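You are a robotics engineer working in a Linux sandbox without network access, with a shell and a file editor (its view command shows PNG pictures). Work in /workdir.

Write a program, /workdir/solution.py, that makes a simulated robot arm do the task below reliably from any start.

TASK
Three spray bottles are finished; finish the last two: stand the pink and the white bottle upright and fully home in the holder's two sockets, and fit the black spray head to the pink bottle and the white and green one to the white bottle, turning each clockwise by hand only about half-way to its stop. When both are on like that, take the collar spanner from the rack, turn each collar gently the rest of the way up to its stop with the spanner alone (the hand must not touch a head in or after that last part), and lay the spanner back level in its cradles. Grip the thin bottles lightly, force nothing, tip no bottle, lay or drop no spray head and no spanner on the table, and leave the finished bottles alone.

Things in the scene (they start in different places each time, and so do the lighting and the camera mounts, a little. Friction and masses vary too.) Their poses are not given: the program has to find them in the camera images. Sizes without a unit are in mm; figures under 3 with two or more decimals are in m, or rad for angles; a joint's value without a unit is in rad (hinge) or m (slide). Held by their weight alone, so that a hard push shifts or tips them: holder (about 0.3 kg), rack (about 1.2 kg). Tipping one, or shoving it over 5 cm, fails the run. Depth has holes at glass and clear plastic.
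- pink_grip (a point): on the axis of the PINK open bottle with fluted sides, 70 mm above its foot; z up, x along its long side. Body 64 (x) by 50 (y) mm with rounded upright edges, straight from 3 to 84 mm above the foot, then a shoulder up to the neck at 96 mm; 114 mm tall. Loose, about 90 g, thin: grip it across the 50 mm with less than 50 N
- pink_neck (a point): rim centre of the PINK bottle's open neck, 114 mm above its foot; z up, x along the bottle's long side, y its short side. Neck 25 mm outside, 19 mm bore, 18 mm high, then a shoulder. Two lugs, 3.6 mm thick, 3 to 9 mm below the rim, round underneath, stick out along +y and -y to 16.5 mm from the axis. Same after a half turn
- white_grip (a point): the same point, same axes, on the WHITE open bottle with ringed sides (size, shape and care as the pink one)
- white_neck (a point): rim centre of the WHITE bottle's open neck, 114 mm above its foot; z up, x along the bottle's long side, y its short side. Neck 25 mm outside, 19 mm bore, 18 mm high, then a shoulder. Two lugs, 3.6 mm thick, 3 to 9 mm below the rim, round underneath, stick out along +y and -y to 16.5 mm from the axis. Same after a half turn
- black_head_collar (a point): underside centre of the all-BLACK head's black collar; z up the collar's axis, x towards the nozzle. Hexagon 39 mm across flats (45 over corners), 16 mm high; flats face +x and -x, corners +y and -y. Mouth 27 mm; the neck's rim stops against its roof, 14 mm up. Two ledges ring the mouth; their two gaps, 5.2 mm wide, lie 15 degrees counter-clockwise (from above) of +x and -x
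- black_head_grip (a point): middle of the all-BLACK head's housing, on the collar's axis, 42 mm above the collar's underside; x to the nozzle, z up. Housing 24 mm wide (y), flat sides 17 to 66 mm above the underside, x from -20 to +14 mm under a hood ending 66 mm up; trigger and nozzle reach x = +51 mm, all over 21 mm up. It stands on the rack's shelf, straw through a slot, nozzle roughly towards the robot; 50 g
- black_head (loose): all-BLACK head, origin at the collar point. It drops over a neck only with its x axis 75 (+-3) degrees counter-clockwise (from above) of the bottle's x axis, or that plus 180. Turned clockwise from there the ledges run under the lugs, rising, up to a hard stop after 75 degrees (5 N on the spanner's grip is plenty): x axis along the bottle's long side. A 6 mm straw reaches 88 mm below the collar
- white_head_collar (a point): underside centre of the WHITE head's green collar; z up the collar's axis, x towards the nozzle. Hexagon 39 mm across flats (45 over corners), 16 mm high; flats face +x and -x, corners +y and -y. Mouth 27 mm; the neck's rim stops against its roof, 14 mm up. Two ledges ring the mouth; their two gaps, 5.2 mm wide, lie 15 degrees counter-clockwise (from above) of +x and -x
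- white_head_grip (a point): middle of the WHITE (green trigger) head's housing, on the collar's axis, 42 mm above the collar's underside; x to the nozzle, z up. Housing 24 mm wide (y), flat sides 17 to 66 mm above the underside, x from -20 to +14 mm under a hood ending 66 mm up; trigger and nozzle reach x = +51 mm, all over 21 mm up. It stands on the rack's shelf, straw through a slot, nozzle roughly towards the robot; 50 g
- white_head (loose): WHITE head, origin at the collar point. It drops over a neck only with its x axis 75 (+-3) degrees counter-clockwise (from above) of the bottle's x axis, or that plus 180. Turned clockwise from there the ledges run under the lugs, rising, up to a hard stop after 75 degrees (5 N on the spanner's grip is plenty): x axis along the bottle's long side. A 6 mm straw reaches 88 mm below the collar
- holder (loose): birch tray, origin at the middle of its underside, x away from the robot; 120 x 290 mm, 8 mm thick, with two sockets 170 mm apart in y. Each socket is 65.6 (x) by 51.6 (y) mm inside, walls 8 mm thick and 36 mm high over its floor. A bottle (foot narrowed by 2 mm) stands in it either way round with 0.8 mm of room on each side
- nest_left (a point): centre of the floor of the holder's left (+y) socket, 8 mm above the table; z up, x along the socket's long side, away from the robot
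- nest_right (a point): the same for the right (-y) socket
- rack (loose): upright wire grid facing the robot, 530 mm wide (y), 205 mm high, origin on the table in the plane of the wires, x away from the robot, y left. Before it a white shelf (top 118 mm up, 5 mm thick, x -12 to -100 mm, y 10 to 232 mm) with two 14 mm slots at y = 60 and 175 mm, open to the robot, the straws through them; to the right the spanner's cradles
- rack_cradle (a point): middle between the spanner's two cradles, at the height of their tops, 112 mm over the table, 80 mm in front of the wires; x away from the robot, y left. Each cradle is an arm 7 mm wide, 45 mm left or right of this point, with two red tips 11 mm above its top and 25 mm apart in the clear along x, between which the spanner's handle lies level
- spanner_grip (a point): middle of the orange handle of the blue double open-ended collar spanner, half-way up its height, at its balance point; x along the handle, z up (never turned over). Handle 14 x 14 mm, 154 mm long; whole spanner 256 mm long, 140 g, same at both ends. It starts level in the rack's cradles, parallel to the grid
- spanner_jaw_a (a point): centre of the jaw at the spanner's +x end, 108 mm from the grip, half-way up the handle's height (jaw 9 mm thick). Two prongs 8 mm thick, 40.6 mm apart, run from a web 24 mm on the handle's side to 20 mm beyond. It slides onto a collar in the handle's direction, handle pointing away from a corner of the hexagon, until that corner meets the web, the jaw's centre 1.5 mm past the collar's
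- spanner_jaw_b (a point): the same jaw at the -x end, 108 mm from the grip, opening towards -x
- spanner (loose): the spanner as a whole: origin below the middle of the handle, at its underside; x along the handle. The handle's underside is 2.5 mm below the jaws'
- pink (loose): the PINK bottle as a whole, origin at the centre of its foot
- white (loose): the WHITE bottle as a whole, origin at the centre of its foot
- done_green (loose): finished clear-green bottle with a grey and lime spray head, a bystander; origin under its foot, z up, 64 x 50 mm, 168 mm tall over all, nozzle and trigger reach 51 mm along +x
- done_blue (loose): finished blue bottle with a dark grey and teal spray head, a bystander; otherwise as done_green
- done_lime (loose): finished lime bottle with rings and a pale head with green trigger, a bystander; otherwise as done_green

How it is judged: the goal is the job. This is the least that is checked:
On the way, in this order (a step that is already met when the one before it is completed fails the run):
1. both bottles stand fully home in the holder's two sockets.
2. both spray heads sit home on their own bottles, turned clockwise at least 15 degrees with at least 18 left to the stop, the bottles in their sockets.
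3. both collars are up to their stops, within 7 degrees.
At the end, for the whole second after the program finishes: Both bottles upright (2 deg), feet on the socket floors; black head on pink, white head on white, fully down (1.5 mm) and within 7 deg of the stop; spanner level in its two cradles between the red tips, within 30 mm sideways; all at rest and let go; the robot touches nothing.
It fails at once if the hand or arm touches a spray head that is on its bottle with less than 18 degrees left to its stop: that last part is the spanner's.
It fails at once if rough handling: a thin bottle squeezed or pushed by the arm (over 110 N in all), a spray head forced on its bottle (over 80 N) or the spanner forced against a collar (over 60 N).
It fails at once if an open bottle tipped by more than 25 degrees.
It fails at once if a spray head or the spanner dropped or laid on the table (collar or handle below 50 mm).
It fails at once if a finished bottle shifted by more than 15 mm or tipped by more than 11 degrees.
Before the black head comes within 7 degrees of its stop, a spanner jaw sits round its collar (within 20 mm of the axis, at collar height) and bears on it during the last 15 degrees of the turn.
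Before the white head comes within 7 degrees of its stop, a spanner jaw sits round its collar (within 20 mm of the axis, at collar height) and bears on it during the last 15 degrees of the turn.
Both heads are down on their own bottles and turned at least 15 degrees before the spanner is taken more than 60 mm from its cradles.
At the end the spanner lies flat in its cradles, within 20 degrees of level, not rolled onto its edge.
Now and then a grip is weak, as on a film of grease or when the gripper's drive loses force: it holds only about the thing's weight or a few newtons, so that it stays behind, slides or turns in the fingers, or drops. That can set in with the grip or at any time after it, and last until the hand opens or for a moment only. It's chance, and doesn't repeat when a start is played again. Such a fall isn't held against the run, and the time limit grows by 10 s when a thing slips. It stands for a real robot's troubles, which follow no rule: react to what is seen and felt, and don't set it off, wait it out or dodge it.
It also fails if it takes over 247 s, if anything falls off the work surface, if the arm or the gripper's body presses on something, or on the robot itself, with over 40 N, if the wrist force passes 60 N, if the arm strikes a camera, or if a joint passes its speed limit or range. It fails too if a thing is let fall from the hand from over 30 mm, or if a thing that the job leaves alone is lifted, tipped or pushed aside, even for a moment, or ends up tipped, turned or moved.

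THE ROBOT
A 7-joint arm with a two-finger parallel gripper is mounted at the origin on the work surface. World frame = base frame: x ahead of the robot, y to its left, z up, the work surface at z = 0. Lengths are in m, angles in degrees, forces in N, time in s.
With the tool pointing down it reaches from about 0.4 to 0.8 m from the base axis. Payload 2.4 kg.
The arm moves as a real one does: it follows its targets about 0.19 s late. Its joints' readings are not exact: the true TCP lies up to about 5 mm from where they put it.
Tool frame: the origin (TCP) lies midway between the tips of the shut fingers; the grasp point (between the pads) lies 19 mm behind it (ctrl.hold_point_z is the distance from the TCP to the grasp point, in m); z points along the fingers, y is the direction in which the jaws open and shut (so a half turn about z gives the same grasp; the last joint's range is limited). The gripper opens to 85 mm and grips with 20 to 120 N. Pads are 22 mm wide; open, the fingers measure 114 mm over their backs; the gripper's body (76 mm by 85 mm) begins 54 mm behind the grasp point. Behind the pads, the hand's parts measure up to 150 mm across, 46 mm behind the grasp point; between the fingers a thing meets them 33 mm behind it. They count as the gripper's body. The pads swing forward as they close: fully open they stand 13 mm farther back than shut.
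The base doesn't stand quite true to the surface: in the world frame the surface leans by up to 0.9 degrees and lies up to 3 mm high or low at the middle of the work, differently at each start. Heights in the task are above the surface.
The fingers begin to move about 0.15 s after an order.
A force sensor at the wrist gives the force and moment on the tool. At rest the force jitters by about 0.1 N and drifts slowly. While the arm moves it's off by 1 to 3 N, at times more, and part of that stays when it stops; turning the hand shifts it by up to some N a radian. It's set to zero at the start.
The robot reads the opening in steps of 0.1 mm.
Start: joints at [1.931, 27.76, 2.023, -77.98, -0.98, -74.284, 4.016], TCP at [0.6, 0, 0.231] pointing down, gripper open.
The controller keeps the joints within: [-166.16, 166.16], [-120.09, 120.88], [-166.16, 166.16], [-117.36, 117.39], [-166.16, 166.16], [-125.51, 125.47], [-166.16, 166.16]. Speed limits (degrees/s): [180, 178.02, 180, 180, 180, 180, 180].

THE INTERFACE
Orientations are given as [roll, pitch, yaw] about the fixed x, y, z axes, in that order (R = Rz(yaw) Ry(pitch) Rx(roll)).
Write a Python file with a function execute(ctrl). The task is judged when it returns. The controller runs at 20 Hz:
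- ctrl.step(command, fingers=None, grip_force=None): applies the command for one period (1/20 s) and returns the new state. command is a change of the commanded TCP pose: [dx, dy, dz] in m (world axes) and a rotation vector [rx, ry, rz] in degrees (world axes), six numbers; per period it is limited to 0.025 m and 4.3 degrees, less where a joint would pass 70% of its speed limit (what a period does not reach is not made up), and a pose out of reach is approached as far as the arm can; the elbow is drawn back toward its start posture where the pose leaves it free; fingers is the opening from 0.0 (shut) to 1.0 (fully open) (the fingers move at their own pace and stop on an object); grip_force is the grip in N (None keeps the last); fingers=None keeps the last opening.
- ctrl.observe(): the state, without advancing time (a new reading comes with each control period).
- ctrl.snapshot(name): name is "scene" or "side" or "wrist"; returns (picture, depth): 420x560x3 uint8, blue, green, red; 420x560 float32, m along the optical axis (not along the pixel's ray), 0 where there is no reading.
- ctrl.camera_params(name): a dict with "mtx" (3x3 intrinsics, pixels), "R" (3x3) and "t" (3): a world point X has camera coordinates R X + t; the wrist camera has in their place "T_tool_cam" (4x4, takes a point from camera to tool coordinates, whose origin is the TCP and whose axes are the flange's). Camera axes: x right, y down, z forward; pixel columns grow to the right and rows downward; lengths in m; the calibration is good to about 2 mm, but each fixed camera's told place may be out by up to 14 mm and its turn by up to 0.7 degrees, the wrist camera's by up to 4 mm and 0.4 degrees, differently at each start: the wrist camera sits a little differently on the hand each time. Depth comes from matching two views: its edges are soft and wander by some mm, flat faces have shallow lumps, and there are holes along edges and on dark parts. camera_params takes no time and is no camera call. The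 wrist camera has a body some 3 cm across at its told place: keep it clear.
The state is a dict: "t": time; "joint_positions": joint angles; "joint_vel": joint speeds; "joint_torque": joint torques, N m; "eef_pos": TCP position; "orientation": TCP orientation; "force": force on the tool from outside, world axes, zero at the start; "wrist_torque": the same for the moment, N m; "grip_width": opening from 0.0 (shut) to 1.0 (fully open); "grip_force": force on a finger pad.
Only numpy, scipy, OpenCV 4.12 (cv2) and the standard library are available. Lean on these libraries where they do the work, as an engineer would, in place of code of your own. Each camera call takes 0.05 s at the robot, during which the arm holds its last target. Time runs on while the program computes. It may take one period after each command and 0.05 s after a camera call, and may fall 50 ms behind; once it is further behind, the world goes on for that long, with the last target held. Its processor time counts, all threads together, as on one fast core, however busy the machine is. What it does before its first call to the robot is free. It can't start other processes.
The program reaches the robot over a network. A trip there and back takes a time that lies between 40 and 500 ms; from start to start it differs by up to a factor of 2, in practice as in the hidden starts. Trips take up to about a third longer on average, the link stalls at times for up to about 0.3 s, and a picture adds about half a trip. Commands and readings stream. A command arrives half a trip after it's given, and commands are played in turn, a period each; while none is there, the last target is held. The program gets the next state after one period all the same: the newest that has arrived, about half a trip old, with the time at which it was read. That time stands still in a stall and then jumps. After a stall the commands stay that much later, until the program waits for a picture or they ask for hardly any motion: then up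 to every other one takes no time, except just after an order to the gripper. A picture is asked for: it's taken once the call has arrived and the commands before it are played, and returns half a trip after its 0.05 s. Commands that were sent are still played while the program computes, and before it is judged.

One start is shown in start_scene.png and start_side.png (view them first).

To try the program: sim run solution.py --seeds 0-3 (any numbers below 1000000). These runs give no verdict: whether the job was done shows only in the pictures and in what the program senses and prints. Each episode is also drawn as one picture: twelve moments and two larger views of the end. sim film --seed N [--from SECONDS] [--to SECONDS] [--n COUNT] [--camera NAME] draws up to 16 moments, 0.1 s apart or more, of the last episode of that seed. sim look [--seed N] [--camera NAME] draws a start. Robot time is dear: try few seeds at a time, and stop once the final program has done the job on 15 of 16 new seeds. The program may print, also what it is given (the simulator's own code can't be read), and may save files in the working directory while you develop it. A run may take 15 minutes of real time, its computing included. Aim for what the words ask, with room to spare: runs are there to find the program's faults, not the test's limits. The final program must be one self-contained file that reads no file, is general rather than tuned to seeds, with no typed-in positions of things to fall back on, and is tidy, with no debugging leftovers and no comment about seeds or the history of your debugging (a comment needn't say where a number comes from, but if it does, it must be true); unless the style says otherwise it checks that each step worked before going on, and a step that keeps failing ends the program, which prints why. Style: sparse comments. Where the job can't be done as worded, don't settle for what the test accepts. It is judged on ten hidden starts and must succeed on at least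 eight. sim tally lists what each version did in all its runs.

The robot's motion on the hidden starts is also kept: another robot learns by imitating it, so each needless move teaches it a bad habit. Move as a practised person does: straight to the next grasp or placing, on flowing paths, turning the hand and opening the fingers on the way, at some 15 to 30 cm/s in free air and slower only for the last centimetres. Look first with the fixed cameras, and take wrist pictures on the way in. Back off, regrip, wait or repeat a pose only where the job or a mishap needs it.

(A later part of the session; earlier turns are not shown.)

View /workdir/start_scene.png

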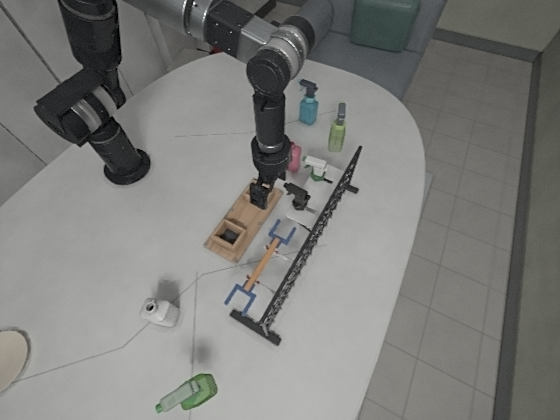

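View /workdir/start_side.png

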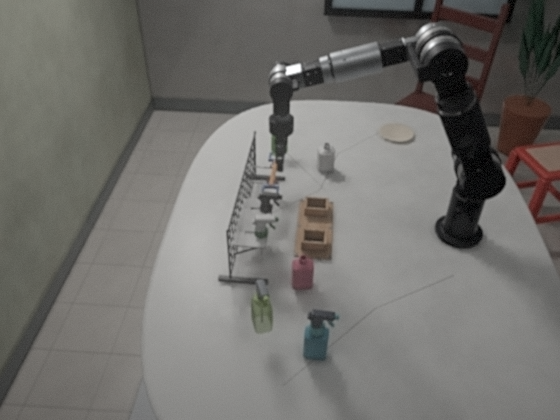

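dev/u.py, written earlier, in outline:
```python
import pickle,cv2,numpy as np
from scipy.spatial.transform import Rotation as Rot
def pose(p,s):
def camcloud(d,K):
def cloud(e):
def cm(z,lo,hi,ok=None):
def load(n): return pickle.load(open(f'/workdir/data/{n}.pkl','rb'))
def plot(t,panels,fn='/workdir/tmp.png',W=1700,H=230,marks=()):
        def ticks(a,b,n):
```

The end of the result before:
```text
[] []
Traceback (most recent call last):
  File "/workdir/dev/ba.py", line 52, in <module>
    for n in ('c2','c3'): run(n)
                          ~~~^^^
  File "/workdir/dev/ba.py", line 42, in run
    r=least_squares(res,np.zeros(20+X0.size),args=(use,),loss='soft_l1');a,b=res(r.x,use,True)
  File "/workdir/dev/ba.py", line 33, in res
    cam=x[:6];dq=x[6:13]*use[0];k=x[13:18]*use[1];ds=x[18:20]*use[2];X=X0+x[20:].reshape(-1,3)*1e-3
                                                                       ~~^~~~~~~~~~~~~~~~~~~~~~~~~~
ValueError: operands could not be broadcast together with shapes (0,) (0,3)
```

```bash
cd /workdir; python3 - <<'E'
import sys;sys.path.insert(0,'dev')
from u import *
log,shots=load('c2')
im=shots[10][1][0];f=im.astype(np.float32); ch=(f[...,2]-f[...,0])/(f.sum(2)+1)
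a=cv2.resize(im[100:300,80:500],None,fx=4,fy=4,interpolation=cv2.INTER_NEAREST)
b=cv2.resize(cm(ch,-.05,.3)[100:300,80:500],None,fx=4,fy=4,interpolation=cv2.INTER_NEAREST)
cv2.imwrite('tmp.png',np.vstack([a,b]))
E
```

View /workdir/tmp.png

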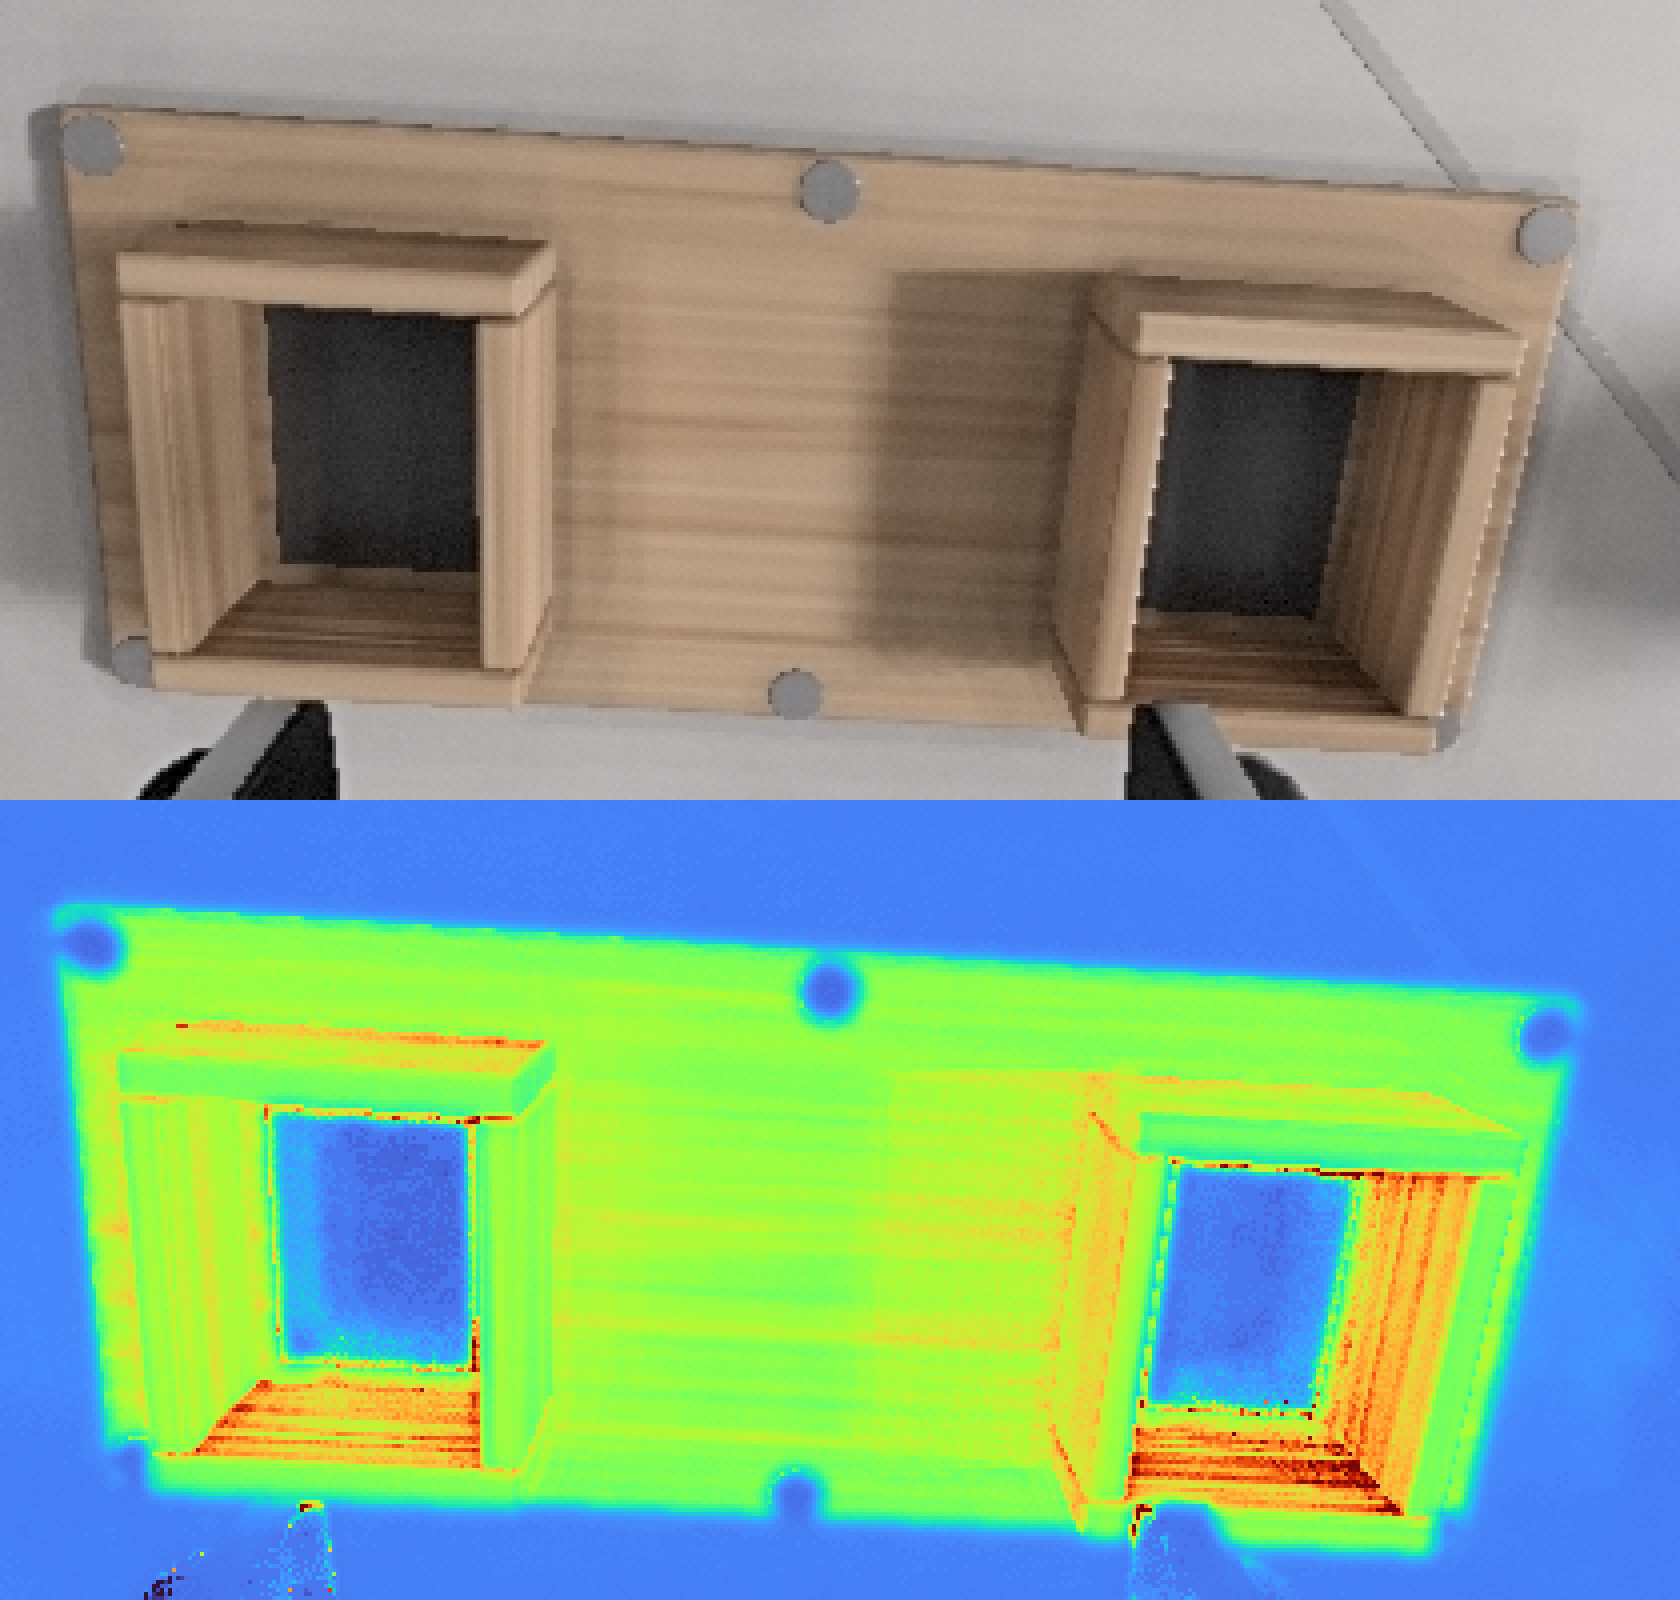

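```bash
cd /workdir; cat > dev/ba.py <<'E'
import sys;sys.path.insert(0,'dev')
from u import *
from scipy.optimize import least_squares
from scipy.ndimage import map_coordinates
def T4(R,t):
    T=np.eye(4);T[:3,:3]=R;T[:3,3]=t;return T
def tf(T,X): return X@T[:3,:3].T+T[:3,3]
def tw(x): return T4(cv2.Rodrigues(np.radians(x[3:6]))[0],x[:3]*1e-3)
def proj(K,C): return C[:,:2]/C[:,2:]*K[0,0]+K[:2,2]
def box(x,y,z): return np.array([[a,b,c] for a in x for b in y for c in z])*1e-3
parts=[box((-60,60),(-145,145),(0,8))]+[box((-40.8,40.8),(s-33.8,s+33.8),(8,44)) for s in (-85,85)]
def edges(e,Tco,r):
    im,d,p,s=e;K=p['mtx'];f=im.astype(np.float32);ch=f[...,2]-f[...,0]
    hulls=[]
    for V in parts:
        uv=proj(K,tf(Tco,V));h=cv2.convexHull(uv.astype(np.float32),returnPoints=False)[:,0];hulls.append((V[h],uv[h]))
    out=[]
    for i,(V,uv) in enumerate(hulls):
        for a in range(len(V)):
            b=(a+1)%len(V);L=np.linalg.norm(uv[b]-uv[a]);n=np.array([uv[b,1]-uv[a,1],uv[a,0]-uv[b,0]])/L
            for u in np.arange(6,L-6,4)/L:
                X=V[a]+(V[b]-V[a])*u;C=tf(Tco,X[None]);q=proj(K,C)[0]
                if not(r+3<q[0]<556-r and r+3<q[1]<416-r): continue
                if any(cv2.pointPolygonTest(hulls[j][1].astype(np.float32),tuple(q),True)>-4 for j in range(3) if j!=i): continue
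                if np.min(np.hypot(np.abs(X[0])-.053,np.abs(X[1])-np.array([0,.138])))<.014: continue
                w=d[int(q[1])-4:int(q[1])+5,int(q[0])-4:int(q[0])+5]
                if ((w<C[0,2]-.02)).mean()>.15: continue
                ss=np.arange(-r-1,r+1.1,.5);pr=map_coordinates(ch,[q[1]+ss*n[1],q[0]+ss*n[0]],order=1)
                lo,hi=pr[-2:].mean(),pr[:2].mean()
                if hi-lo<20: continue
                k=np.nonzero(pr>(lo+hi)/2)[0][-1]
                if k==len(pr)-1: continue
                o=ss[k]+.5*(pr[k]-(lo+hi)/2)/(pr[k]-pr[k+1]);out.append(np.r_[X,n,q+o*n])
    return np.array(out).reshape(-1,7)
def tablepts(e):
    im,d,p,s=e;P=cloud(e);C=camcloud(d,p['mtx']);m=cv2.erode(((np.abs(P[...,2])<.012)&(d>0)&(np.abs(im[...,2].astype(int)-im[...,0])<12)&(im[...,1]>90)).astype(np.uint8)|(d==0),np.ones((13,13)))>0
    m&=d>0;m[::1]&=(np.arange(560)%16==0)[None]&(np.arange(420)%16==0)[:,None]
    return C[m]
def run(name,verbose=True):
    log,shots=load(name);shots=[s for s in shots if 'moving' not in s[0]]
    K=shots[0][1][2]['mtx'];T=shots[0][1][2]['T_tool_cam']
    e=shots[1][1];P=cloud(e);m=(e[0][...,2].astype(int)-e[0][...,0]>20)&(P[...,2]<.06)&(e[1]>0)
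    (cx,cy),(w,h),a=cv2.minAreaRect((P[m][:,:2]*1e3).astype(np.float32));a=(a+45)%90-45
    H0=T4(Rot.from_euler('z',a,degrees=True).as_matrix(),[cx/1e3,cy/1e3,0]);print(cx,cy,w,h,a)
    Q=[np.radians(s[1][3]['joint_positions']) for s in shots];TP=[tablepts(s[1]) for s in shots]
    def poses(x,use): 
        return [np.linalg.inv(T4(*fk(q+np.radians(x[6:13]*use[0])))@T@tw(x[:6]))@H0@tw(x[20:26]) for q in Q]
    def res(x,use,raw=False):
        k=x[13:18]*use[1];ds=x[18:20]*use[2];A=[];B=[]
        for Tco,E,C in zip(poses(x,use),EE,TP):
            X=E[:,:3].copy();c=tf(Tco,X);n=c[:,:2]/c[:,2:];n=n*(1+k[3]*.01*(n**2).sum(1,keepdims=True));uv=n*(K[0,0]+k[0])+K[:2,2]+k[1:3]
            A.append(((uv-E[:,5:])*E[:,3:5]).sum(1)+x[17])
            B.append(tf(np.linalg.inv(Tco),C*(1+ds[0]*.01+ds[1]*1e-3/C[:,2:]))[:,2]*1e3)
        if raw: return A,B
        return np.r_[np.concatenate(A)/.5,np.concatenate(B)/1.,x[6:13]/.3,x[6:20]*.01]
    x=np.zeros(26)
    for r in (14,7,4):
        EE=[edges(s[1],Tco,r) for s,Tco in zip(shots,poses(x,(1,0,1)))]
        x=least_squares(res,x,args=((1,0,1),),loss='soft_l1').x
    for use in ((0,0,1),(1,0,1),(1,1,1),(1,0,0)):
        r=least_squares(res,x,args=(use,),loss='soft_l1');A,B=res(r.x,use,True)
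        print(use,'px',np.concatenate(A).std(),'d',np.concatenate(B).std(),'\n cam',r.x[:6],'dq',r.x[6:13],'K',r.x[13:18],'ds',r.x[18:20],'H',r.x[20:])
        if use==(1,0,1): 
            keepx=r.x
            print(' sd',np.sqrt(np.diag(np.linalg.pinv(r.jac.T@r.jac)))[:20])
        if verbose and use in((0,0,1),(1,0,1)):
              for s,a,b,E in zip(shots,A,B,EE):
                  if len(a)>20: print('   %-22s'%s[0],len(a),np.linalg.lstsq(E[:,3:5],a,rcond=None)[0],a.std().round(2),b.mean().round(2),b.std().round(2))
    return keepx
if __name__=='__main__':
    for n in sys.argv[1:]: run(n)
E
python3 dev/ba.py c2 c3
```

```text
535.0945434570312 31.0423583984375 497.93157958984375 232.2758331298828 -2.6431732177734375
(0, 0, 1) px 0.6094352567439504 d 0.844108273853638 
 cam [-0.521 -1.525 -3.168 -0.063 -0.124 -0.281] dq [ 0.  0. -0. -0.  0. -0.  0.] K [ 0.     0.     0.     0.    -0.089] ds [-0.247 -0.995] H [-50.882 -42.405  -1.087   0.683   0.064  -2.064]
   start                  55 [ 0.053 -0.41 ] 0.53 -0.02 1.04
   yaw0                   53 [0.009 0.028] 0.27 0.08 0.75
   yaw-45                 65 [0.018 0.527] 0.43 -0.03 0.78
   yaw-90                 54 [-0.045  0.304] 0.22 0.05 0.77
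   yaw-135                71 [-0.09   0.416] 0.41 -0.11 0.82
   yaw-90                 55 [0.125 0.275] 0.27 0.05 0.81
   yaw0                   54 [0.056 0.151] 0.32 0.07 0.8
   yaw45                  49 [-0.211  0.693] 1.21 0.04 0.81
   yaw90                  51 [-0.463  0.365] 0.46 -0.01 0.78
   yaw135                 55 [-0.426  0.132] 0.34 -0.01 0.87
   p[0.49, 0, 0.12]       54 [-0.088  0.429] 0.41 0.06 0.72
   p[0.49, 0, 0.32]       59 [0.094 0.006] 0.32 0.25 0.81
   p[0.49, 0.12, 0.22]    43 [1.117 0.096] 0.71 -0.3 0.74
   p[0.49, -0.12, 0.22]   44 [-1.121  0.143] 0.69 0.57 0.81
   p[0.4, 0, 0.22]        61 [-0.04  -0.214] 0.99 0.11 0.8
   p[0.56, 0, 0.25]       49 [ 0.095 -0.385] 0.42 -0.1 0.81
   pitch15                55 [0.444 0.01 ] 0.44 -0.05 0.84
   roll15                 57 [-0.272  0.354] 0.43 0.45 0.81
   botL                   46 [ 0.102 -0.11 ] 0.23 -0.61 0.78
   headL                  35 [ 0.428 -0.794] 0.55 -0.35 0.87
   headR                  39 [ 0.341 -0.522] 0.66 -0.23 0.92
   span                   26 [ 0.648 -0.86 ] 0.77 0.29 0.89
   spL                    43 [ 0.477 -1.551] 0.39 -0.26 0.77
(1, 0, 1) px 0.5258023615862257 d 0.7934229145144461 
 cam [-0.125 -1.314 -2.47  -0.029 -0.215 -0.131] dq [ 0.    -0.209 -0.121 -0.459 -0.149  0.328  0.   ] K [ 0.    -0.    -0.    -0.    -0.245] ds [-0.509 -0.469] H [-52.39  -44.909  -2.276   0.598  -0.046  -2.357]
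 sd [  0.418   0.129   0.308   0.01    0.091   0.287   0.3     0.021   0.024   0.035   0.01    0.03    0.3   100.    100.    100.    100.      0.03    0.041   0.168]
   start                  55 [ 0.232 -0.074] 0.41 0.07 1.02
   yaw0                   53 [ 0.075 -0.101] 0.24 0.04 0.74
   yaw-45                 65 [0.014 0.416] 0.36 -0.06 0.78
   yaw-90                 54 [-0.067  0.233] 0.19 0.02 0.75
   yaw-135                71 [-0.018  0.512] 0.45 -0.15 0.76
   yaw-90                 55 [0.13 0.13] 0.23 -0.01 0.78
   yaw0                   54 [0.132 0.04 ] 0.28 0.0 0.78
   yaw45                  49 [-0.12   0.507] 1.13 -0.02 0.78
   yaw90                  51 [-0.289  0.204] 0.31 -0.02 0.75
   yaw135                 55 [-0.217  0.069] 0.26 -0.06 0.79
   p[0.49, 0, 0.12]       54 [-0.005 -0.374] 0.37 0.19 0.71
   p[0.49, 0, 0.32]       59 [-0.03   0.409] 0.41 0.23 0.81
   p[0.49, 0.12, 0.22]    43 [0.971 0.214] 0.59 -0.11 0.73
   p[0.49, -0.12, 0.22]   44 [-0.859  0.131] 0.55 0.41 0.78
   p[0.4, 0, 0.22]        61 [-0.029 -0.489] 1.02 -0.11 0.8
   p[0.56, 0, 0.25]       49 [ 0.135 -0.057] 0.34 -0.04 0.79
   pitch15                55 [ 0.13  -0.033] 0.31 0.1 0.76
   roll15                 57 [-0.168 -0.047] 0.25 0.08 0.8
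   botL                   46 [-0.279  0.219] 0.29 -0.03 0.75
   headL                  35 [ 0.529 -0.241] 0.52 0.05 0.83
   headR                  39 [ 0.505 -0.044] 0.46 0.03 0.83
   span                   26 [-0.053 -0.618] 0.3 0.13 0.8
   spL                    43 [ 0.485 -1.111] 0.4 -0.06 0.73
(1, 1, 1) px 0.5106813417876938 d 0.7942502421039155 
 cam [-0.353 -2.304 -2.164 -0.027 -0.216 -0.131] dq [-0.    -0.24  -0.119 -0.568 -0.149  0.419 -0.   ] K [-0.33  -0.231 -0.963  0.357 -0.224] ds [-0.601 -0.505] H [-52.731 -44.937  -2.946   0.602  -0.063  -2.328]
(1, 0, 0) px 0.6966034183154817 d 0.7983285279783053 
 cam [ 0.034 -1.408 -3.333 -0.011 -0.231 -0.083] dq [-0.    -0.195 -0.08  -0.133 -0.163  0.071  0.   ] K [ 0.     0.    -0.     0.     0.294] ds [-0.  0.] H [-50.975 -44.536  -1.81    0.606  -0.096  -2.363]
479.8243408203125 -75.14627075195312 122.29368591308594 416.70220947265625 1.08718740940094
(0, 0, 1) px 0.37968438999560594 d 0.8520493778769388 
 cam [-0.711  1.393 -1.139  0.085  0.181 -0.035] dq [ 0.  0. -0. -0. -0.  0.  0.] K [-0.     0.     0.    -0.    -0.797] ds [-0.111 -0.409] H [  0.893 -17.701  -3.847   0.33   -0.688   0.049]
   start                  35 [609.254 -14.034] 0.19 0.09 1.35
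   yaw0                   50 [119.714  -2.66 ] 0.2 0.07 0.74
   yaw-45                 79 [ 2.584 -2.097] 0.4 -0.05 0.82
   yaw-90                 82 [-0.094 -1.841] 0.15 0.06 0.78
   yaw-135                79 [-1.57  -1.017] 0.37 -0.1 0.8
   yaw-90                 81 [ 0.174 -1.632] 0.22 0.06 0.77
   yaw0                   48 [103.08   -2.162] 0.15 0.05 0.74
   yaw45                  70 [-0.316  0.201] 0.38 0.12 0.75
   yaw90                  61 [-0.484 -3.105] 0.39 0.01 0.79
   yaw135                 61 [ 1.883 -2.231] 0.21 -0.0 0.79
   p[0.49, 0, 0.12]       57 [519.235 -11.238] 0.21 0.06 0.71
   p[0.49, 0, 0.32]       52 [0.461 0.291] 0.3 0.23 0.92
   p[0.49, 0.12, 0.22]    46 [248.962  -5.387] 0.31 -0.26 0.77
   p[0.49, -0.12, 0.22]   52 [-59.364   1.608] 0.34 0.45 0.87
   p[0.4, 0, 0.22]        73 [ 0.926 -0.509] 0.52 0.08 0.77
   p[0.56, 0, 0.25]       35 [336.415  -7.635] 0.17 -0.13 0.83
   pitch15                43 [-2684.28     58.661] 0.24 -0.02 0.87
   roll15                 61 [-1.404  0.382] 0.42 0.35 0.79
   headR                  36 [-0.105 -0.496] 0.27 -0.19 0.92
   span                   41 [1.159 9.92 ] 0.27 0.2 0.88
   botR                   51 [-224.05     5.014] 0.26 0.22 0.81
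   spR                    53 [-0.588 -2.205] 0.51 -0.04 0.81
(1, 0, 1) px 0.3736691857915304 d 0.8054823582514372 
 cam [-0.316  1.374 -0.735  0.112  0.103  0.096] dq [-0.    -0.141 -0.171 -0.012 -0.125  0.001 -0.   ] K [ 0.     0.     0.    -0.    -0.776] ds [-0.164 -0.028] H [  0.828 -20.221  -2.981   0.237  -0.835  -0.227]
 sd [  0.402   0.124   0.281   0.011   0.09    0.287   0.3     0.02    0.025   0.03    0.011   0.026   0.3   100.    100.    100.    100.      0.026   0.04    0.199]
   start                  35 [609.901 -14.029] 0.18 0.13 1.36
   yaw0                   50 [106.108  -2.303] 0.19 0.03 0.73
   yaw-45                 79 [ 2.95  -2.409] 0.44 -0.06 0.82
   yaw-90                 82 [-0.09  -2.398] 0.14 0.04 0.76
   yaw-135                79 [-2.256 -1.651] 0.38 -0.12 0.75
   yaw-90                 81 [ 0.196 -2.101] 0.25 0.01 0.74
   yaw0                   48 [92.293 -1.855] 0.18 -0.02 0.72
   yaw45                  70 [-0.37   0.216] 0.42 0.05 0.74
   yaw90                  61 [-0.5   -3.281] 0.4 -0.02 0.77
   yaw135                 61 [ 2.046 -2.377] 0.19 -0.04 0.74
   p[0.49, 0, 0.12]       57 [457.3    -9.895] 0.2 0.1 0.71
   p[0.49, 0, 0.32]       52 [0.285 0.341] 0.35 0.23 0.92
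   p[0.49, 0.12, 0.22]    46 [188.792  -3.98 ] 0.34 -0.07 0.76
   p[0.49, -0.12, 0.22]   52 [-33.463   1.05 ] 0.34 0.33 0.86
   p[0.4, 0, 0.22]        73 [ 0.849 -0.4  ] 0.42 -0.0 0.77
   p[0.56, 0, 0.25]       35 [335.377  -7.583] 0.16 -0.11 0.82
   pitch15                43 [-2582.721    56.363] 0.19 -0.05 0.8
   roll15                 61 [-2.391  0.023] 0.15 0.04 0.76
   headR                  36 [-0.053 -0.509] 0.28 -0.05 0.83
   span                   41 [1.14  9.668] 0.26 -0.02 0.75
   botR                   51 [-138.109    3.071] 0.18 0.05 0.78
   spR                    53 [ 0.2   -1.082] 0.67 -0.27 0.81
(1, 1, 1) px 0.36733913365395016 d 0.805835234489713 
 cam [ 0.083  0.865 -0.281  0.109  0.106  0.087] dq [ 0.    -0.146 -0.167 -0.068 -0.122  0.048  0.   ] K [ 0.018  0.426 -0.401 -0.275 -0.77 ] ds [-0.217 -0.115] H [  0.619 -20.131  -3.621   0.239  -0.832  -0.22 ]
(1, 0, 0) px 0.3815602217133968 d 0.8068647983944984 
 cam [-0.28   1.359 -1.018  0.111  0.102  0.1  ] dq [-0.    -0.146 -0.149  0.011 -0.133 -0.024  0.   ] K [-0.    -0.     0.     0.    -0.691] ds [0. 0.] H [  0.931 -20.15   -3.147   0.237  -0.837  -0.21 ]
```

```bash
cd /workdir; python3 - <<'E'
s=open('dev/ba.py').read()
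s=s.replace("&(P[...,2]<.06)&(e[1]>0)","&(P[...,2]<.06)&(e[1]>0)&(np.abs(P[...,1])<.19)&(P[...,0]<.58)")
s=s.replace("for r in (14,7,4):","for r in (10,7,5,5):")
s=s.replace("    for use in ((0,0,1),(1,0,1),(1,1,1),(1,0,0)):","""    ims=[]
    for k in (1,2,7,10,12,14):
        im=cv2.resize(shots[k][1][0],None,fx=1.5,fy=1.5);E=EE[k];a=res(x,(1,0,1),True)[0][k]
        for e_,a_ in zip(E,a): cv2.line(im,tuple((e_[5:]*1.5).astype(int)),tuple((e_[5:]*1.5-e_[3:5]*a_*20).astype(int)),(0,0,255),1)
        ims.append(im)
    cv2.imwrite('tmp.png',np.vstack([np.hstack(ims[i:i+2]) for i in (0,2,4)]))
    for use in ((0,0,1),(1,0,1),(1,1,1),(1,0,0)):""").replace("use in((0,0,1),(1,0,1))","use in((1,0,1),)")
open('dev/ba.py','w').write(s)
E
python3 dev/ba.py c3 c2
```

View /workdir/tmp.png

```text
478.5832824707031 -13.547943115234375 122.26992797851562 293.515380859375 1.0314146280288696
(0, 0, 1) px 0.4023043285400479 d 0.8545623129108652 
 cam [-0.798  1.309 -0.858  0.121  0.192 -0.064] dq [-0.  0. -0.  0. -0. -0. -0.] K [-0.    -0.    -0.     0.    -0.765] ds [-0.096  0.365] H [ 0.92   1.094 -4.543  0.33  -0.688  0.103]
(1, 0, 1) px 0.3872609326054183 d 0.8067310464418747 
 cam [-0.377  1.353 -0.484  0.146  0.111  0.074] dq [ 0.    -0.159 -0.191 -0.074 -0.121  0.045 -0.   ] K [-0.     0.     0.     0.    -0.763] ds [-0.177  0.747] H [ 0.942 -1.674 -3.894  0.236 -0.836 -0.203]
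 sd [  0.401   0.1     0.202   0.01    0.09    0.286   0.3     0.019   0.022   0.024   0.009   0.02    0.3   100.    100.    100.    100.      0.02    0.037   0.148]
   start                  94 [ 0.102 -0.467] 0.45 0.14 1.36
   yaw0                   115 [ 0.038 -0.057] 0.09 0.03 0.73
   yaw-45                 151 [0.136 0.499] 0.46 -0.06 0.82
   yaw-90                 114 [-0.084 -3.596] 0.08 0.04 0.76
   yaw-135                156 [-0.192  0.368] 0.39 -0.11 0.76
   yaw-90                 114 [ 0.175 -3.522] 0.25 0.01 0.74
   yaw0                   115 [0.087 0.089] 0.15 -0.02 0.72
   yaw45                  131 [-0.22   0.299] 0.35 0.04 0.74
   yaw90                  132 [-0.313  0.004] 0.31 -0.03 0.77
   yaw135                 132 [-0.026 -0.122] 0.15 -0.04 0.74
   p[0.49, 0, 0.12]       147 [-0.172 -0.367] 0.22 0.15 0.72
   p[0.49, 0, 0.32]       113 [0.05  0.483] 0.42 0.19 0.93
   p[0.49, 0.12, 0.22]    93 [0.623 0.083] 0.29 -0.07 0.76
   p[0.49, -0.12, 0.22]   92 [-0.572  0.377] 0.33 0.32 0.86
   p[0.4, 0, 0.22]        157 [-0.022 -0.203] 0.25 -0.04 0.77
   p[0.56, 0, 0.25]       92 [ 0.    -0.196] 0.18 -0.12 0.82
   pitch15                117 [ 0.147 -0.051] 0.16 -0.02 0.81
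   roll15                 116 [-0.26   0.122] 0.2 0.06 0.77
   botL                   56 [-1.039  0.205] 0.57 -0.03 0.75
   headL                  74 [ 0.263 -0.505] 0.47 -0.02 0.85
   headR                  63 [ 0.392 -0.577] 0.42 -0.05 0.83
   span                   78 [ 0.093 -0.207] 0.35 -0.01 0.75
   botR                   75 [0.825 0.141] 0.46 0.06 0.78
   spR                    87 [ 0.541 -0.361] 0.55 -0.3 0.81
   spL                    67 [ 0.303 -0.7  ] 0.27 0.04 0.81
(1, 1, 1) px 0.3785208096502062 d 0.8077203131035168 
 cam [-0.509  0.64  -0.452  0.159  0.112  0.072] dq [ 0.    -0.186 -0.185 -0.154 -0.12   0.109  0.   ] K [ 0.581 -0.121 -0.719 -0.336 -0.782] ds [-0.243  0.945] H [ 0.695 -1.633 -4.413  0.238 -0.851 -0.192]
(1, 0, 0) px 0.3871435830142011 d 0.8083400063882437 
 cam [-0.372  1.136 -0.485  0.112  0.109  0.076] dq [-0.    -0.147 -0.171 -0.057 -0.126  0.029 -0.   ] K [-0.     0.    -0.    -0.    -0.781] ds [-0. -0.] H [ 0.981 -1.531 -3.809  0.236 -0.826 -0.184]
479.4316101074219 -10.850814819335938 294.6181640625 122.80288696289062 -3.6313095092773438
(0, 0, 1) px 0.41528561760799537 d 0.846254533016656 
 cam [-0.577 -1.406 -3.901  0.008 -0.113 -0.313] dq [-0. -0. -0. -0. -0. -0. -0.] K [ 0.     0.     0.     0.    -0.845] ds [-0.232  0.547] H [ 4.028  2.414 -2.03   0.685  0.061  0.267]
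(1, 0, 1) px 0.39759956042124645 d 0.7926813149002945 
 cam [-0.107 -1.37  -3.475  0.035 -0.201 -0.17 ] dq [-0.    -0.178 -0.197 -0.092 -0.13   0.058  0.   ] K [-0.    -0.     0.     0.    -0.849] ds [-0.318  0.924] H [ 4.268 -0.5   -1.357  0.603 -0.11  -0.05 ]
 sd [  0.419   0.099   0.195   0.009   0.09    0.286   0.3     0.02    0.022   0.024   0.009   0.021   0.3   100.    100.    100.    100.      0.02    0.036   0.145]
   start                  100 [ 0.11  -0.548] 0.5 0.01 1.03
   yaw0                   116 [ 0.01  -0.051] 0.08 0.04 0.74
   yaw-45                 151 [0.104 0.552] 0.48 -0.03 0.78
   yaw-90                 135 [-0.011 -0.042] 0.16 0.06 0.75
   yaw-135                154 [-0.142  0.436] 0.41 -0.11 0.76
   yaw-90                 135 [ 0.225 -0.172] 0.24 0.01 0.78
   yaw0                   116 [0.085 0.099] 0.17 -0.0 0.79
   yaw45                  130 [-0.256  0.289] 0.37 -0.03 0.78
   yaw90                  131 [-0.279 -0.039] 0.31 -0.04 0.75
   yaw135                 132 [-0.031 -0.127] 0.15 -0.08 0.8
   p[0.49, 0, 0.12]       148 [-0.146 -0.422] 0.25 0.17 0.72
   p[0.49, 0, 0.32]       113 [0.073 0.508] 0.46 0.19 0.82
   p[0.49, 0.12, 0.22]    123 [0.702 0.18 ] 0.29 -0.09 0.74
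   p[0.49, -0.12, 0.22]   91 [-0.6   0.24] 0.27 0.45 0.79
   p[0.4, 0, 0.22]        156 [-0.044 -0.227] 0.24 -0.02 0.8
   p[0.56, 0, 0.25]       92 [ 0.072 -0.204] 0.19 -0.09 0.79
   pitch15                118 [ 0.114 -0.022] 0.13 -0.05 0.77
   roll15                 125 [-0.211  0.154] 0.21 0.11 0.8
   botL                   71 [-1.262  0.18 ] 0.69 0.01 0.75
   headL                  76 [ 0.242 -0.427] 0.43 -0.06 0.83
   headR                  69 [ 0.464 -0.588] 0.48 -0.07 0.82
   span                   78 [ 0.155 -0.071] 0.33 0.02 0.81
   botR                   77 [1.12  0.236] 0.53 -0.02 0.76
   spR                    87 [ 0.412 -0.299] 0.43 -0.31 0.81
   spL                    64 [ 0.203 -0.699] 0.24 0.01 0.73
(1, 1, 1) px 0.38314636882296277 d 0.7943037354759643 
 cam [-0.155 -1.916 -3.686  0.049 -0.199 -0.174] dq [ 0.    -0.203 -0.19  -0.158 -0.129  0.105  0.   ] K [ 1.024 -0.04  -0.591 -0.557 -0.893] ds [-0.353  1.221] H [ 4.023 -0.48  -1.731  0.607 -0.118 -0.037]
(1, 0, 0) px 0.4039906353334138 d 0.7977359349608737 
 cam [-0.083 -1.662 -3.628 -0.01  -0.205 -0.163] dq [ 0.    -0.169 -0.159 -0.048 -0.14   0.015  0.   ] K [ 0.     0.     0.    -0.    -0.797] ds [ 0. -0.] H [ 4.41  -0.208 -1.265  0.604 -0.102 -0.017]
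```

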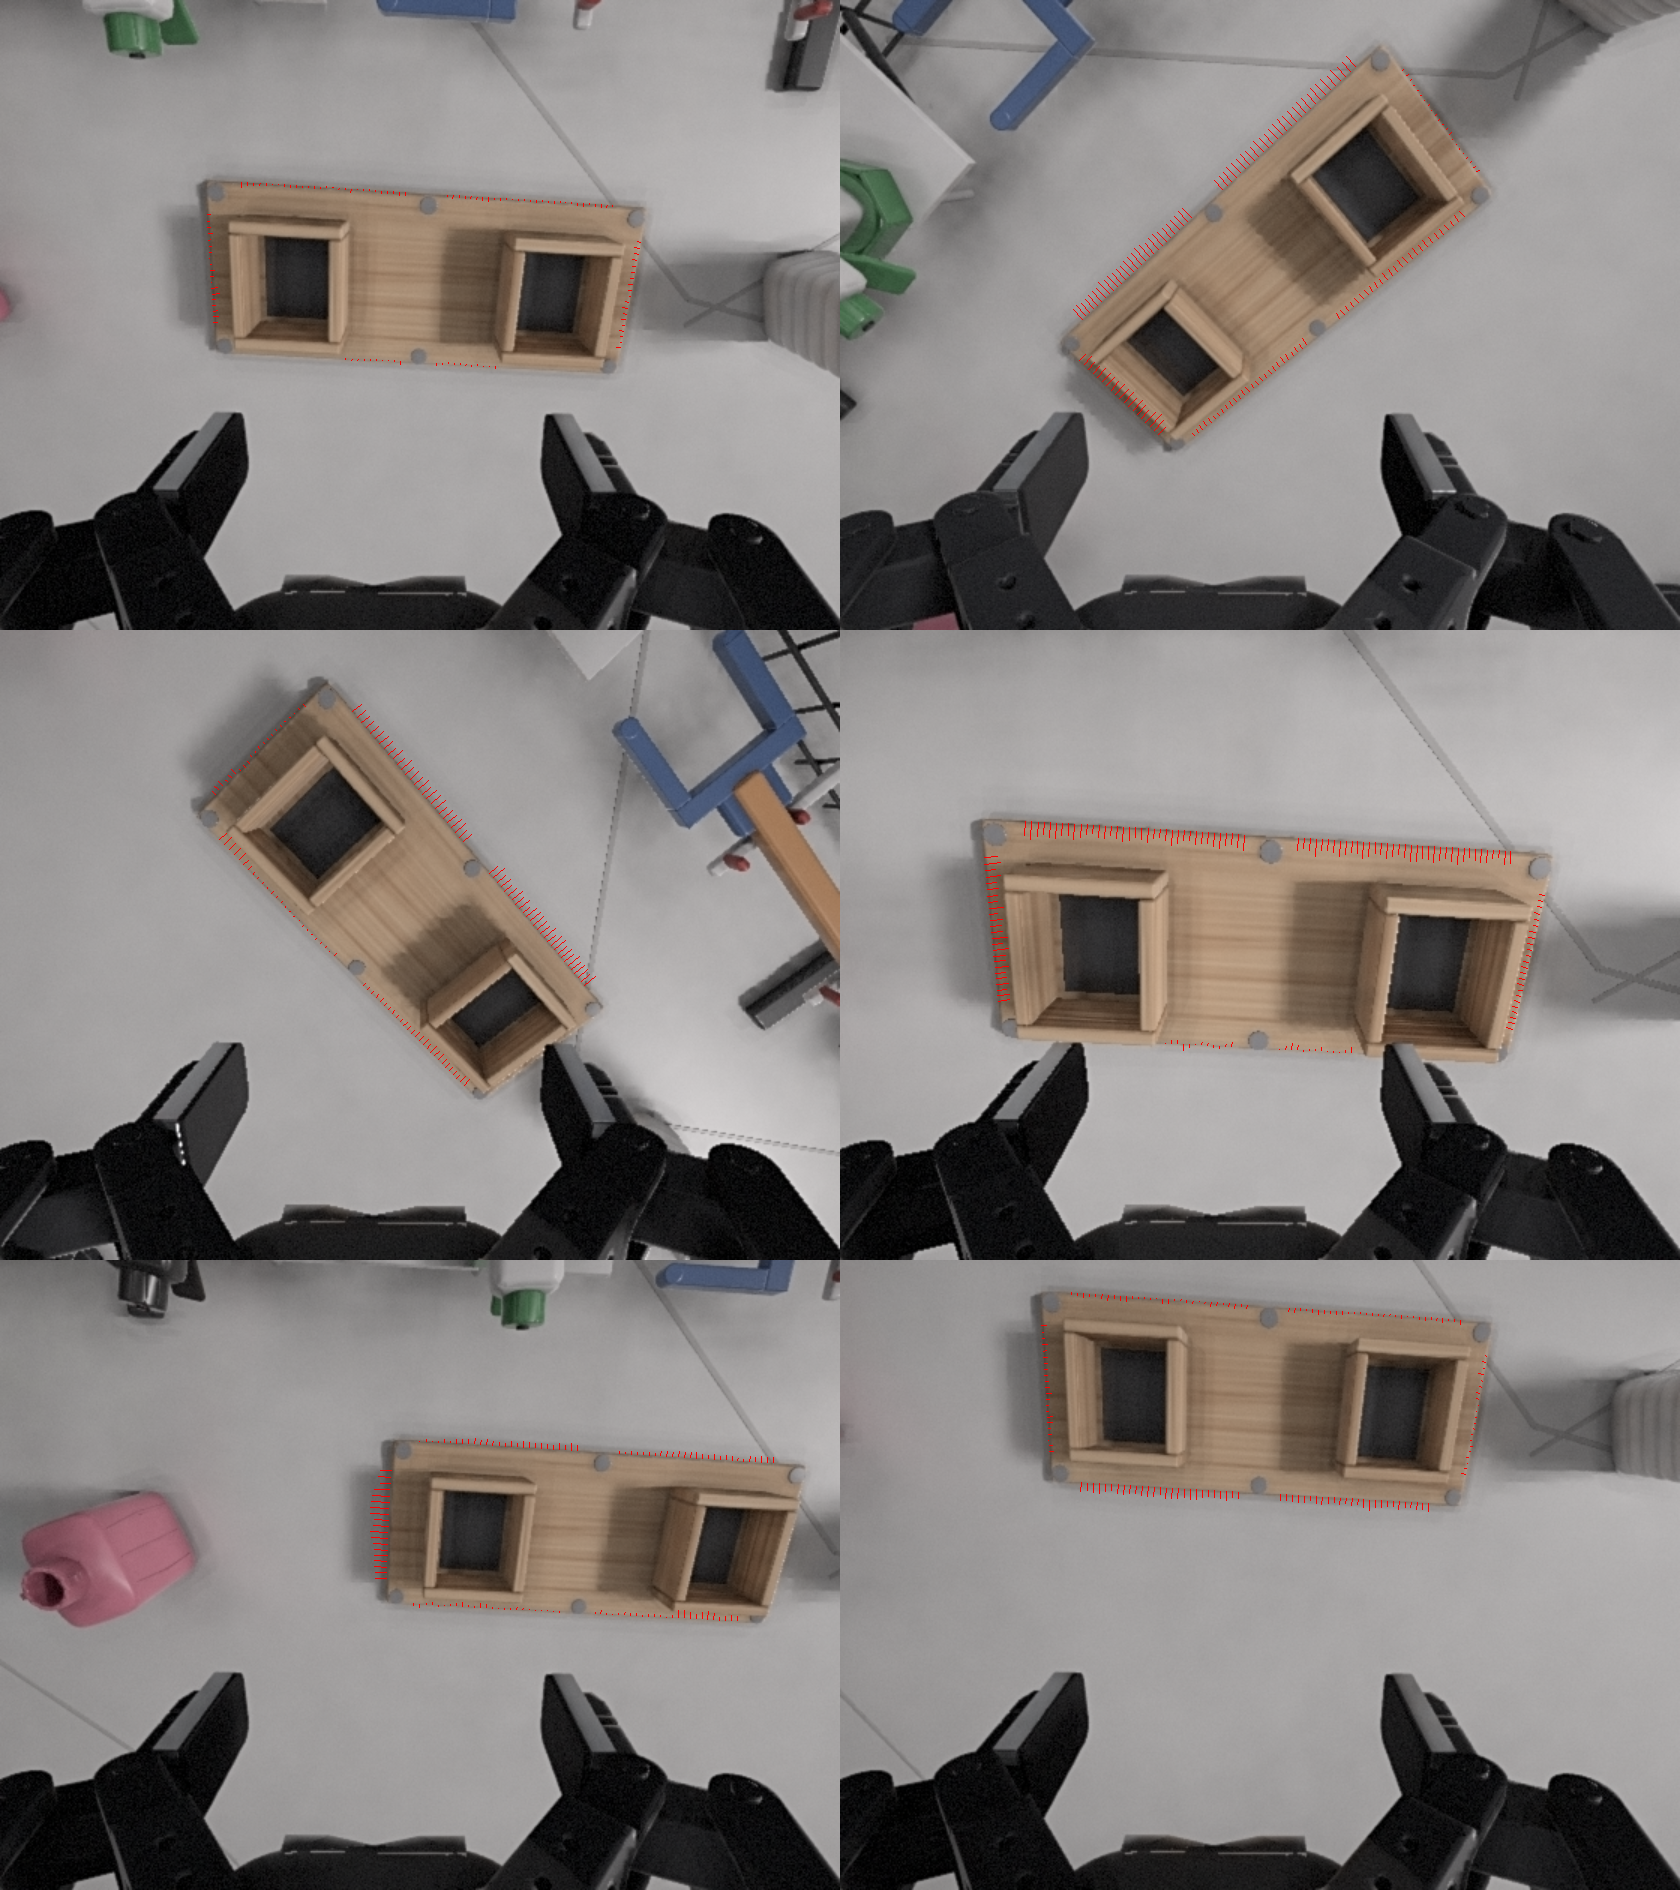

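```bash
cd /workdir; python3 - <<'E'
s=open('dev/ba.py').read()
s=s.replace("X=E[:,:3].copy();","X=E[:,:3].copy();X[:,2]=np.where(X[:,2]<.004,x[26]*1e-3,X[:,2]+x[27]*1e-3);X[:,0]*=1+x[28]/60;X[:,1]*=1+x[29]/145;")
s=s.replace("tw(x[20:26])","tw(x[20:26])").replace("x=np.zeros(26)","x=np.zeros(30)").replace("x[6:20]*.01]","x[6:20]*.01,x[26:]*.01]")
s=s.replace("if np.min(np.hypot(","if i>0 or np.min(np.hypot(")
open('dev/ba.py','w').write(s)
E
python3 dev/ba.py c3 c2
```

```text
478.5832824707031 -13.547943115234375 122.26992797851562 293.515380859375 1.0314146280288696
(0, 0, 1) px 0.204792312017955 d 0.852619145394573 
 cam [-0.785  0.375 -0.057  0.03   0.185 -0.04 ] dq [ 0. -0.  0. -0. -0. -0. -0.] K [-0.    -0.     0.     0.    -0.007] ds [-0.129 -1.578] H [ 0.925  1.048 -3.43   0.329 -0.688  0.091  2.334 -4.125 -0.197 -0.081]
(1, 0, 1) px 0.18010087115964152 d 0.8059712346495247 
 cam [-0.342  0.676  0.019  0.091  0.103  0.101] dq [-0.    -0.138 -0.169  0.065 -0.123 -0.08   0.   ] K [ 0.     0.    -0.    -0.    -0.186] ds [-0.119 -0.534] H [ 1.43  -1.499 -2.737  0.239 -0.829 -0.19   3.288 -3.224  0.004  0.18 ]
 sd [  0.403   0.119   0.187   0.014   0.09    0.286   0.3     0.019   0.021   0.022   0.008   0.019   0.3   100.    100.    100.    100.      0.099   0.039   0.291]
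   start                  77 [ 0.117 -0.14 ] 0.23 0.15 1.36
   yaw0                   114 [ 0.026 -0.124] 0.11 0.02 0.73
   yaw-45                 152 [0.063 0.184] 0.18 -0.07 0.82
   yaw-90                 114 [-0.085  0.425] 0.12 0.04 0.76
   yaw-135                157 [-0.167  0.213] 0.25 -0.11 0.76
   yaw-90                 114 [0.179 0.441] 0.19 0.01 0.74
   yaw0                   114 [0.062 0.019] 0.09 -0.02 0.72
   yaw45                  132 [-0.117  0.104] 0.17 0.05 0.74
   yaw90                  131 [-0.146 -0.12 ] 0.16 -0.02 0.77
   yaw135                 132 [ 0.009 -0.237] 0.17 -0.03 0.74
   p[0.49, 0, 0.12]       147 [-0.01  -0.115] 0.17 0.07 0.71
   p[0.49, 0, 0.32]       113 [0.042 0.189] 0.18 0.23 0.92
   p[0.49, 0.12, 0.22]    94 [ 0.088 -0.102] 0.17 -0.07 0.76
   p[0.49, -0.12, 0.22]   93 [-0.037  0.257] 0.22 0.33 0.86
   p[0.4, 0, 0.22]        157 [-0.095 -0.069] 0.12 -0.02 0.77
   p[0.56, 0, 0.25]       93 [ 0.03  -0.084] 0.14 -0.1 0.82
   pitch15                117 [0.099 0.004] 0.13 -0.11 0.8
   roll15                 115 [0.023 0.01 ] 0.08 0.09 0.76
   botL                   55 [ 0.104 -0.159] 0.16 -0.05 0.75
   headL                  56 [-0.187 -0.106] 0.24 0.0 0.85
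   headR                  52 [ 0.143 -0.12 ] 0.18 -0.03 0.83
   span                   79 [ 0.095 -0.043] 0.15 0.02 0.75
   botR                   75 [-0.164 -0.002] 0.12 0.05 0.78
   spR                    87 [0.421 0.071] 0.32 -0.28 0.81
   spL                    66 [ 0.096 -0.012] 0.11 0.04 0.81
(1, 1, 1) px 0.177992961693856 d 0.8057838419615144 
 cam [-0.193  0.27   1.223  0.117  0.103  0.101] dq [-0.    -0.156 -0.16   0.018 -0.126 -0.036 -0.   ] K [-1.122  0.156 -0.521  0.115  0.02 ] ds [-0.161 -0.045] H [ 1.382 -1.428 -4.535  0.24  -0.843 -0.184  4.947 -1.786 -0.183 -0.013]
(1, 0, 0) px 0.18056427890619106 d 0.8068545333697658 
 cam [-0.335  0.822 -0.044  0.113  0.102  0.105] dq [ 0.    -0.134 -0.164  0.097 -0.125 -0.109 -0.   ] K [ 0.     0.     0.     0.    -0.216] ds [0. 0.] H [ 1.549 -1.46  -3.446  0.239 -0.825 -0.186  4.274 -2.318  0.042  0.231]
479.4316101074219 -10.850814819335938 294.6181640625 122.80288696289062 -3.6313095092773438
(0, 0, 1) px 0.20861273492792087 d 0.8460409157326207 
 cam [-0.589 -2.337 -2.886 -0.072 -0.114 -0.306] dq [-0. -0. -0. -0.  0. -0.  0.] K [0.    0.    0.    0.    0.088] ds [-0.24  -1.096] H [ 4.099  2.369 -1.516  0.684  0.066  0.262  3.218 -3.607 -0.419 -0.303]
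(1, 0, 1) px 0.18084691643573483 d 0.792329239753882 
 cam [-0.087 -2.121 -2.742 -0.022 -0.205 -0.156] dq [-0.    -0.153 -0.174  0.049 -0.136 -0.074  0.   ] K [-0.    -0.     0.    -0.    -0.047] ds [-0.242 -0.325] H [ 4.756 -0.294 -0.55   0.602 -0.091 -0.031  3.915 -2.965 -0.27  -0.104]
 sd [  0.421   0.118   0.184   0.014   0.091   0.286   0.3     0.019   0.022   0.022   0.008   0.019   0.3   100.    100.    100.    100.      0.096   0.038   0.281]
   start                  81 [ 0.012 -0.145] 0.19 0.03 1.03
   yaw0                   114 [-0.    -0.126] 0.11 0.04 0.74
   yaw-45                 151 [0.001 0.273] 0.21 -0.04 0.78
   yaw-90                 135 [-0.089 -0.01 ] 0.17 0.05 0.75
   yaw-135                153 [-0.116  0.312] 0.29 -0.12 0.76
   yaw-90                 135 [ 0.147 -0.1  ] 0.16 0.01 0.78
   yaw0                   116 [0.042 0.023] 0.13 0.0 0.79
   yaw45                  130 [-0.08   0.097] 0.16 -0.03 0.79
   yaw90                  132 [-0.151 -0.112] 0.22 -0.04 0.75
   yaw135                 132 [-0.018 -0.231] 0.19 -0.08 0.8
   p[0.49, 0, 0.12]       148 [-0.004 -0.114] 0.18 0.1 0.72
   p[0.49, 0, 0.32]       113 [0.05  0.197] 0.22 0.22 0.82
   p[0.49, 0.12, 0.22]    122 [ 0.195 -0.062] 0.15 -0.09 0.74
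   p[0.49, -0.12, 0.22]   92 [-0.105  0.181] 0.15 0.45 0.78
   p[0.4, 0, 0.22]        157 [-0.071 -0.088] 0.1 -0.01 0.8
   p[0.56, 0, 0.25]       93 [ 0.011 -0.068] 0.11 -0.07 0.79
   pitch15                118 [0.045 0.028] 0.09 -0.12 0.76
   roll15                 120 [0.067 0.043] 0.09 0.14 0.79
   botL                   71 [ 0.183 -0.092] 0.15 -0.0 0.75
   headL                  58 [-0.144 -0.1  ] 0.2 -0.03 0.83
   headR                  59 [ 0.112 -0.079] 0.15 -0.04 0.83
   span                   77 [ 0.097 -0.019] 0.16 0.05 0.81
   botR                   76 [ 0.001 -0.023] 0.12 -0.04 0.75
   spR                    86 [0.347 0.091] 0.27 -0.31 0.8
   spL                    65 [ 0.072 -0.038] 0.09 0.0 0.73
(1, 1, 1) px 0.17991788481236487 d 0.7917829984292402 
 cam [ 0.22  -2.454 -1.507 -0.006 -0.204 -0.157] dq [-0.    -0.167 -0.161  0.014 -0.14  -0.042 -0.   ] K [-1.09   0.324 -0.388  0.005  0.141] ds [-0.27  -0.032] H [ 4.721 -0.198 -2.145  0.603 -0.103 -0.024  5.435 -1.677 -0.442 -0.273]
(1, 0, 0) px 0.18267312108703102 d 0.7951427829354817 
 cam [-0.078 -2.046 -2.834 -0.011 -0.207 -0.152] dq [-0.    -0.142 -0.154  0.093 -0.142 -0.116 -0.   ] K [-0.     0.    -0.    -0.    -0.095] ds [ 0. -0.] H [ 4.889 -0.122 -1.455  0.601 -0.081 -0.013  5.166 -1.835 -0.209 -0.031]
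```

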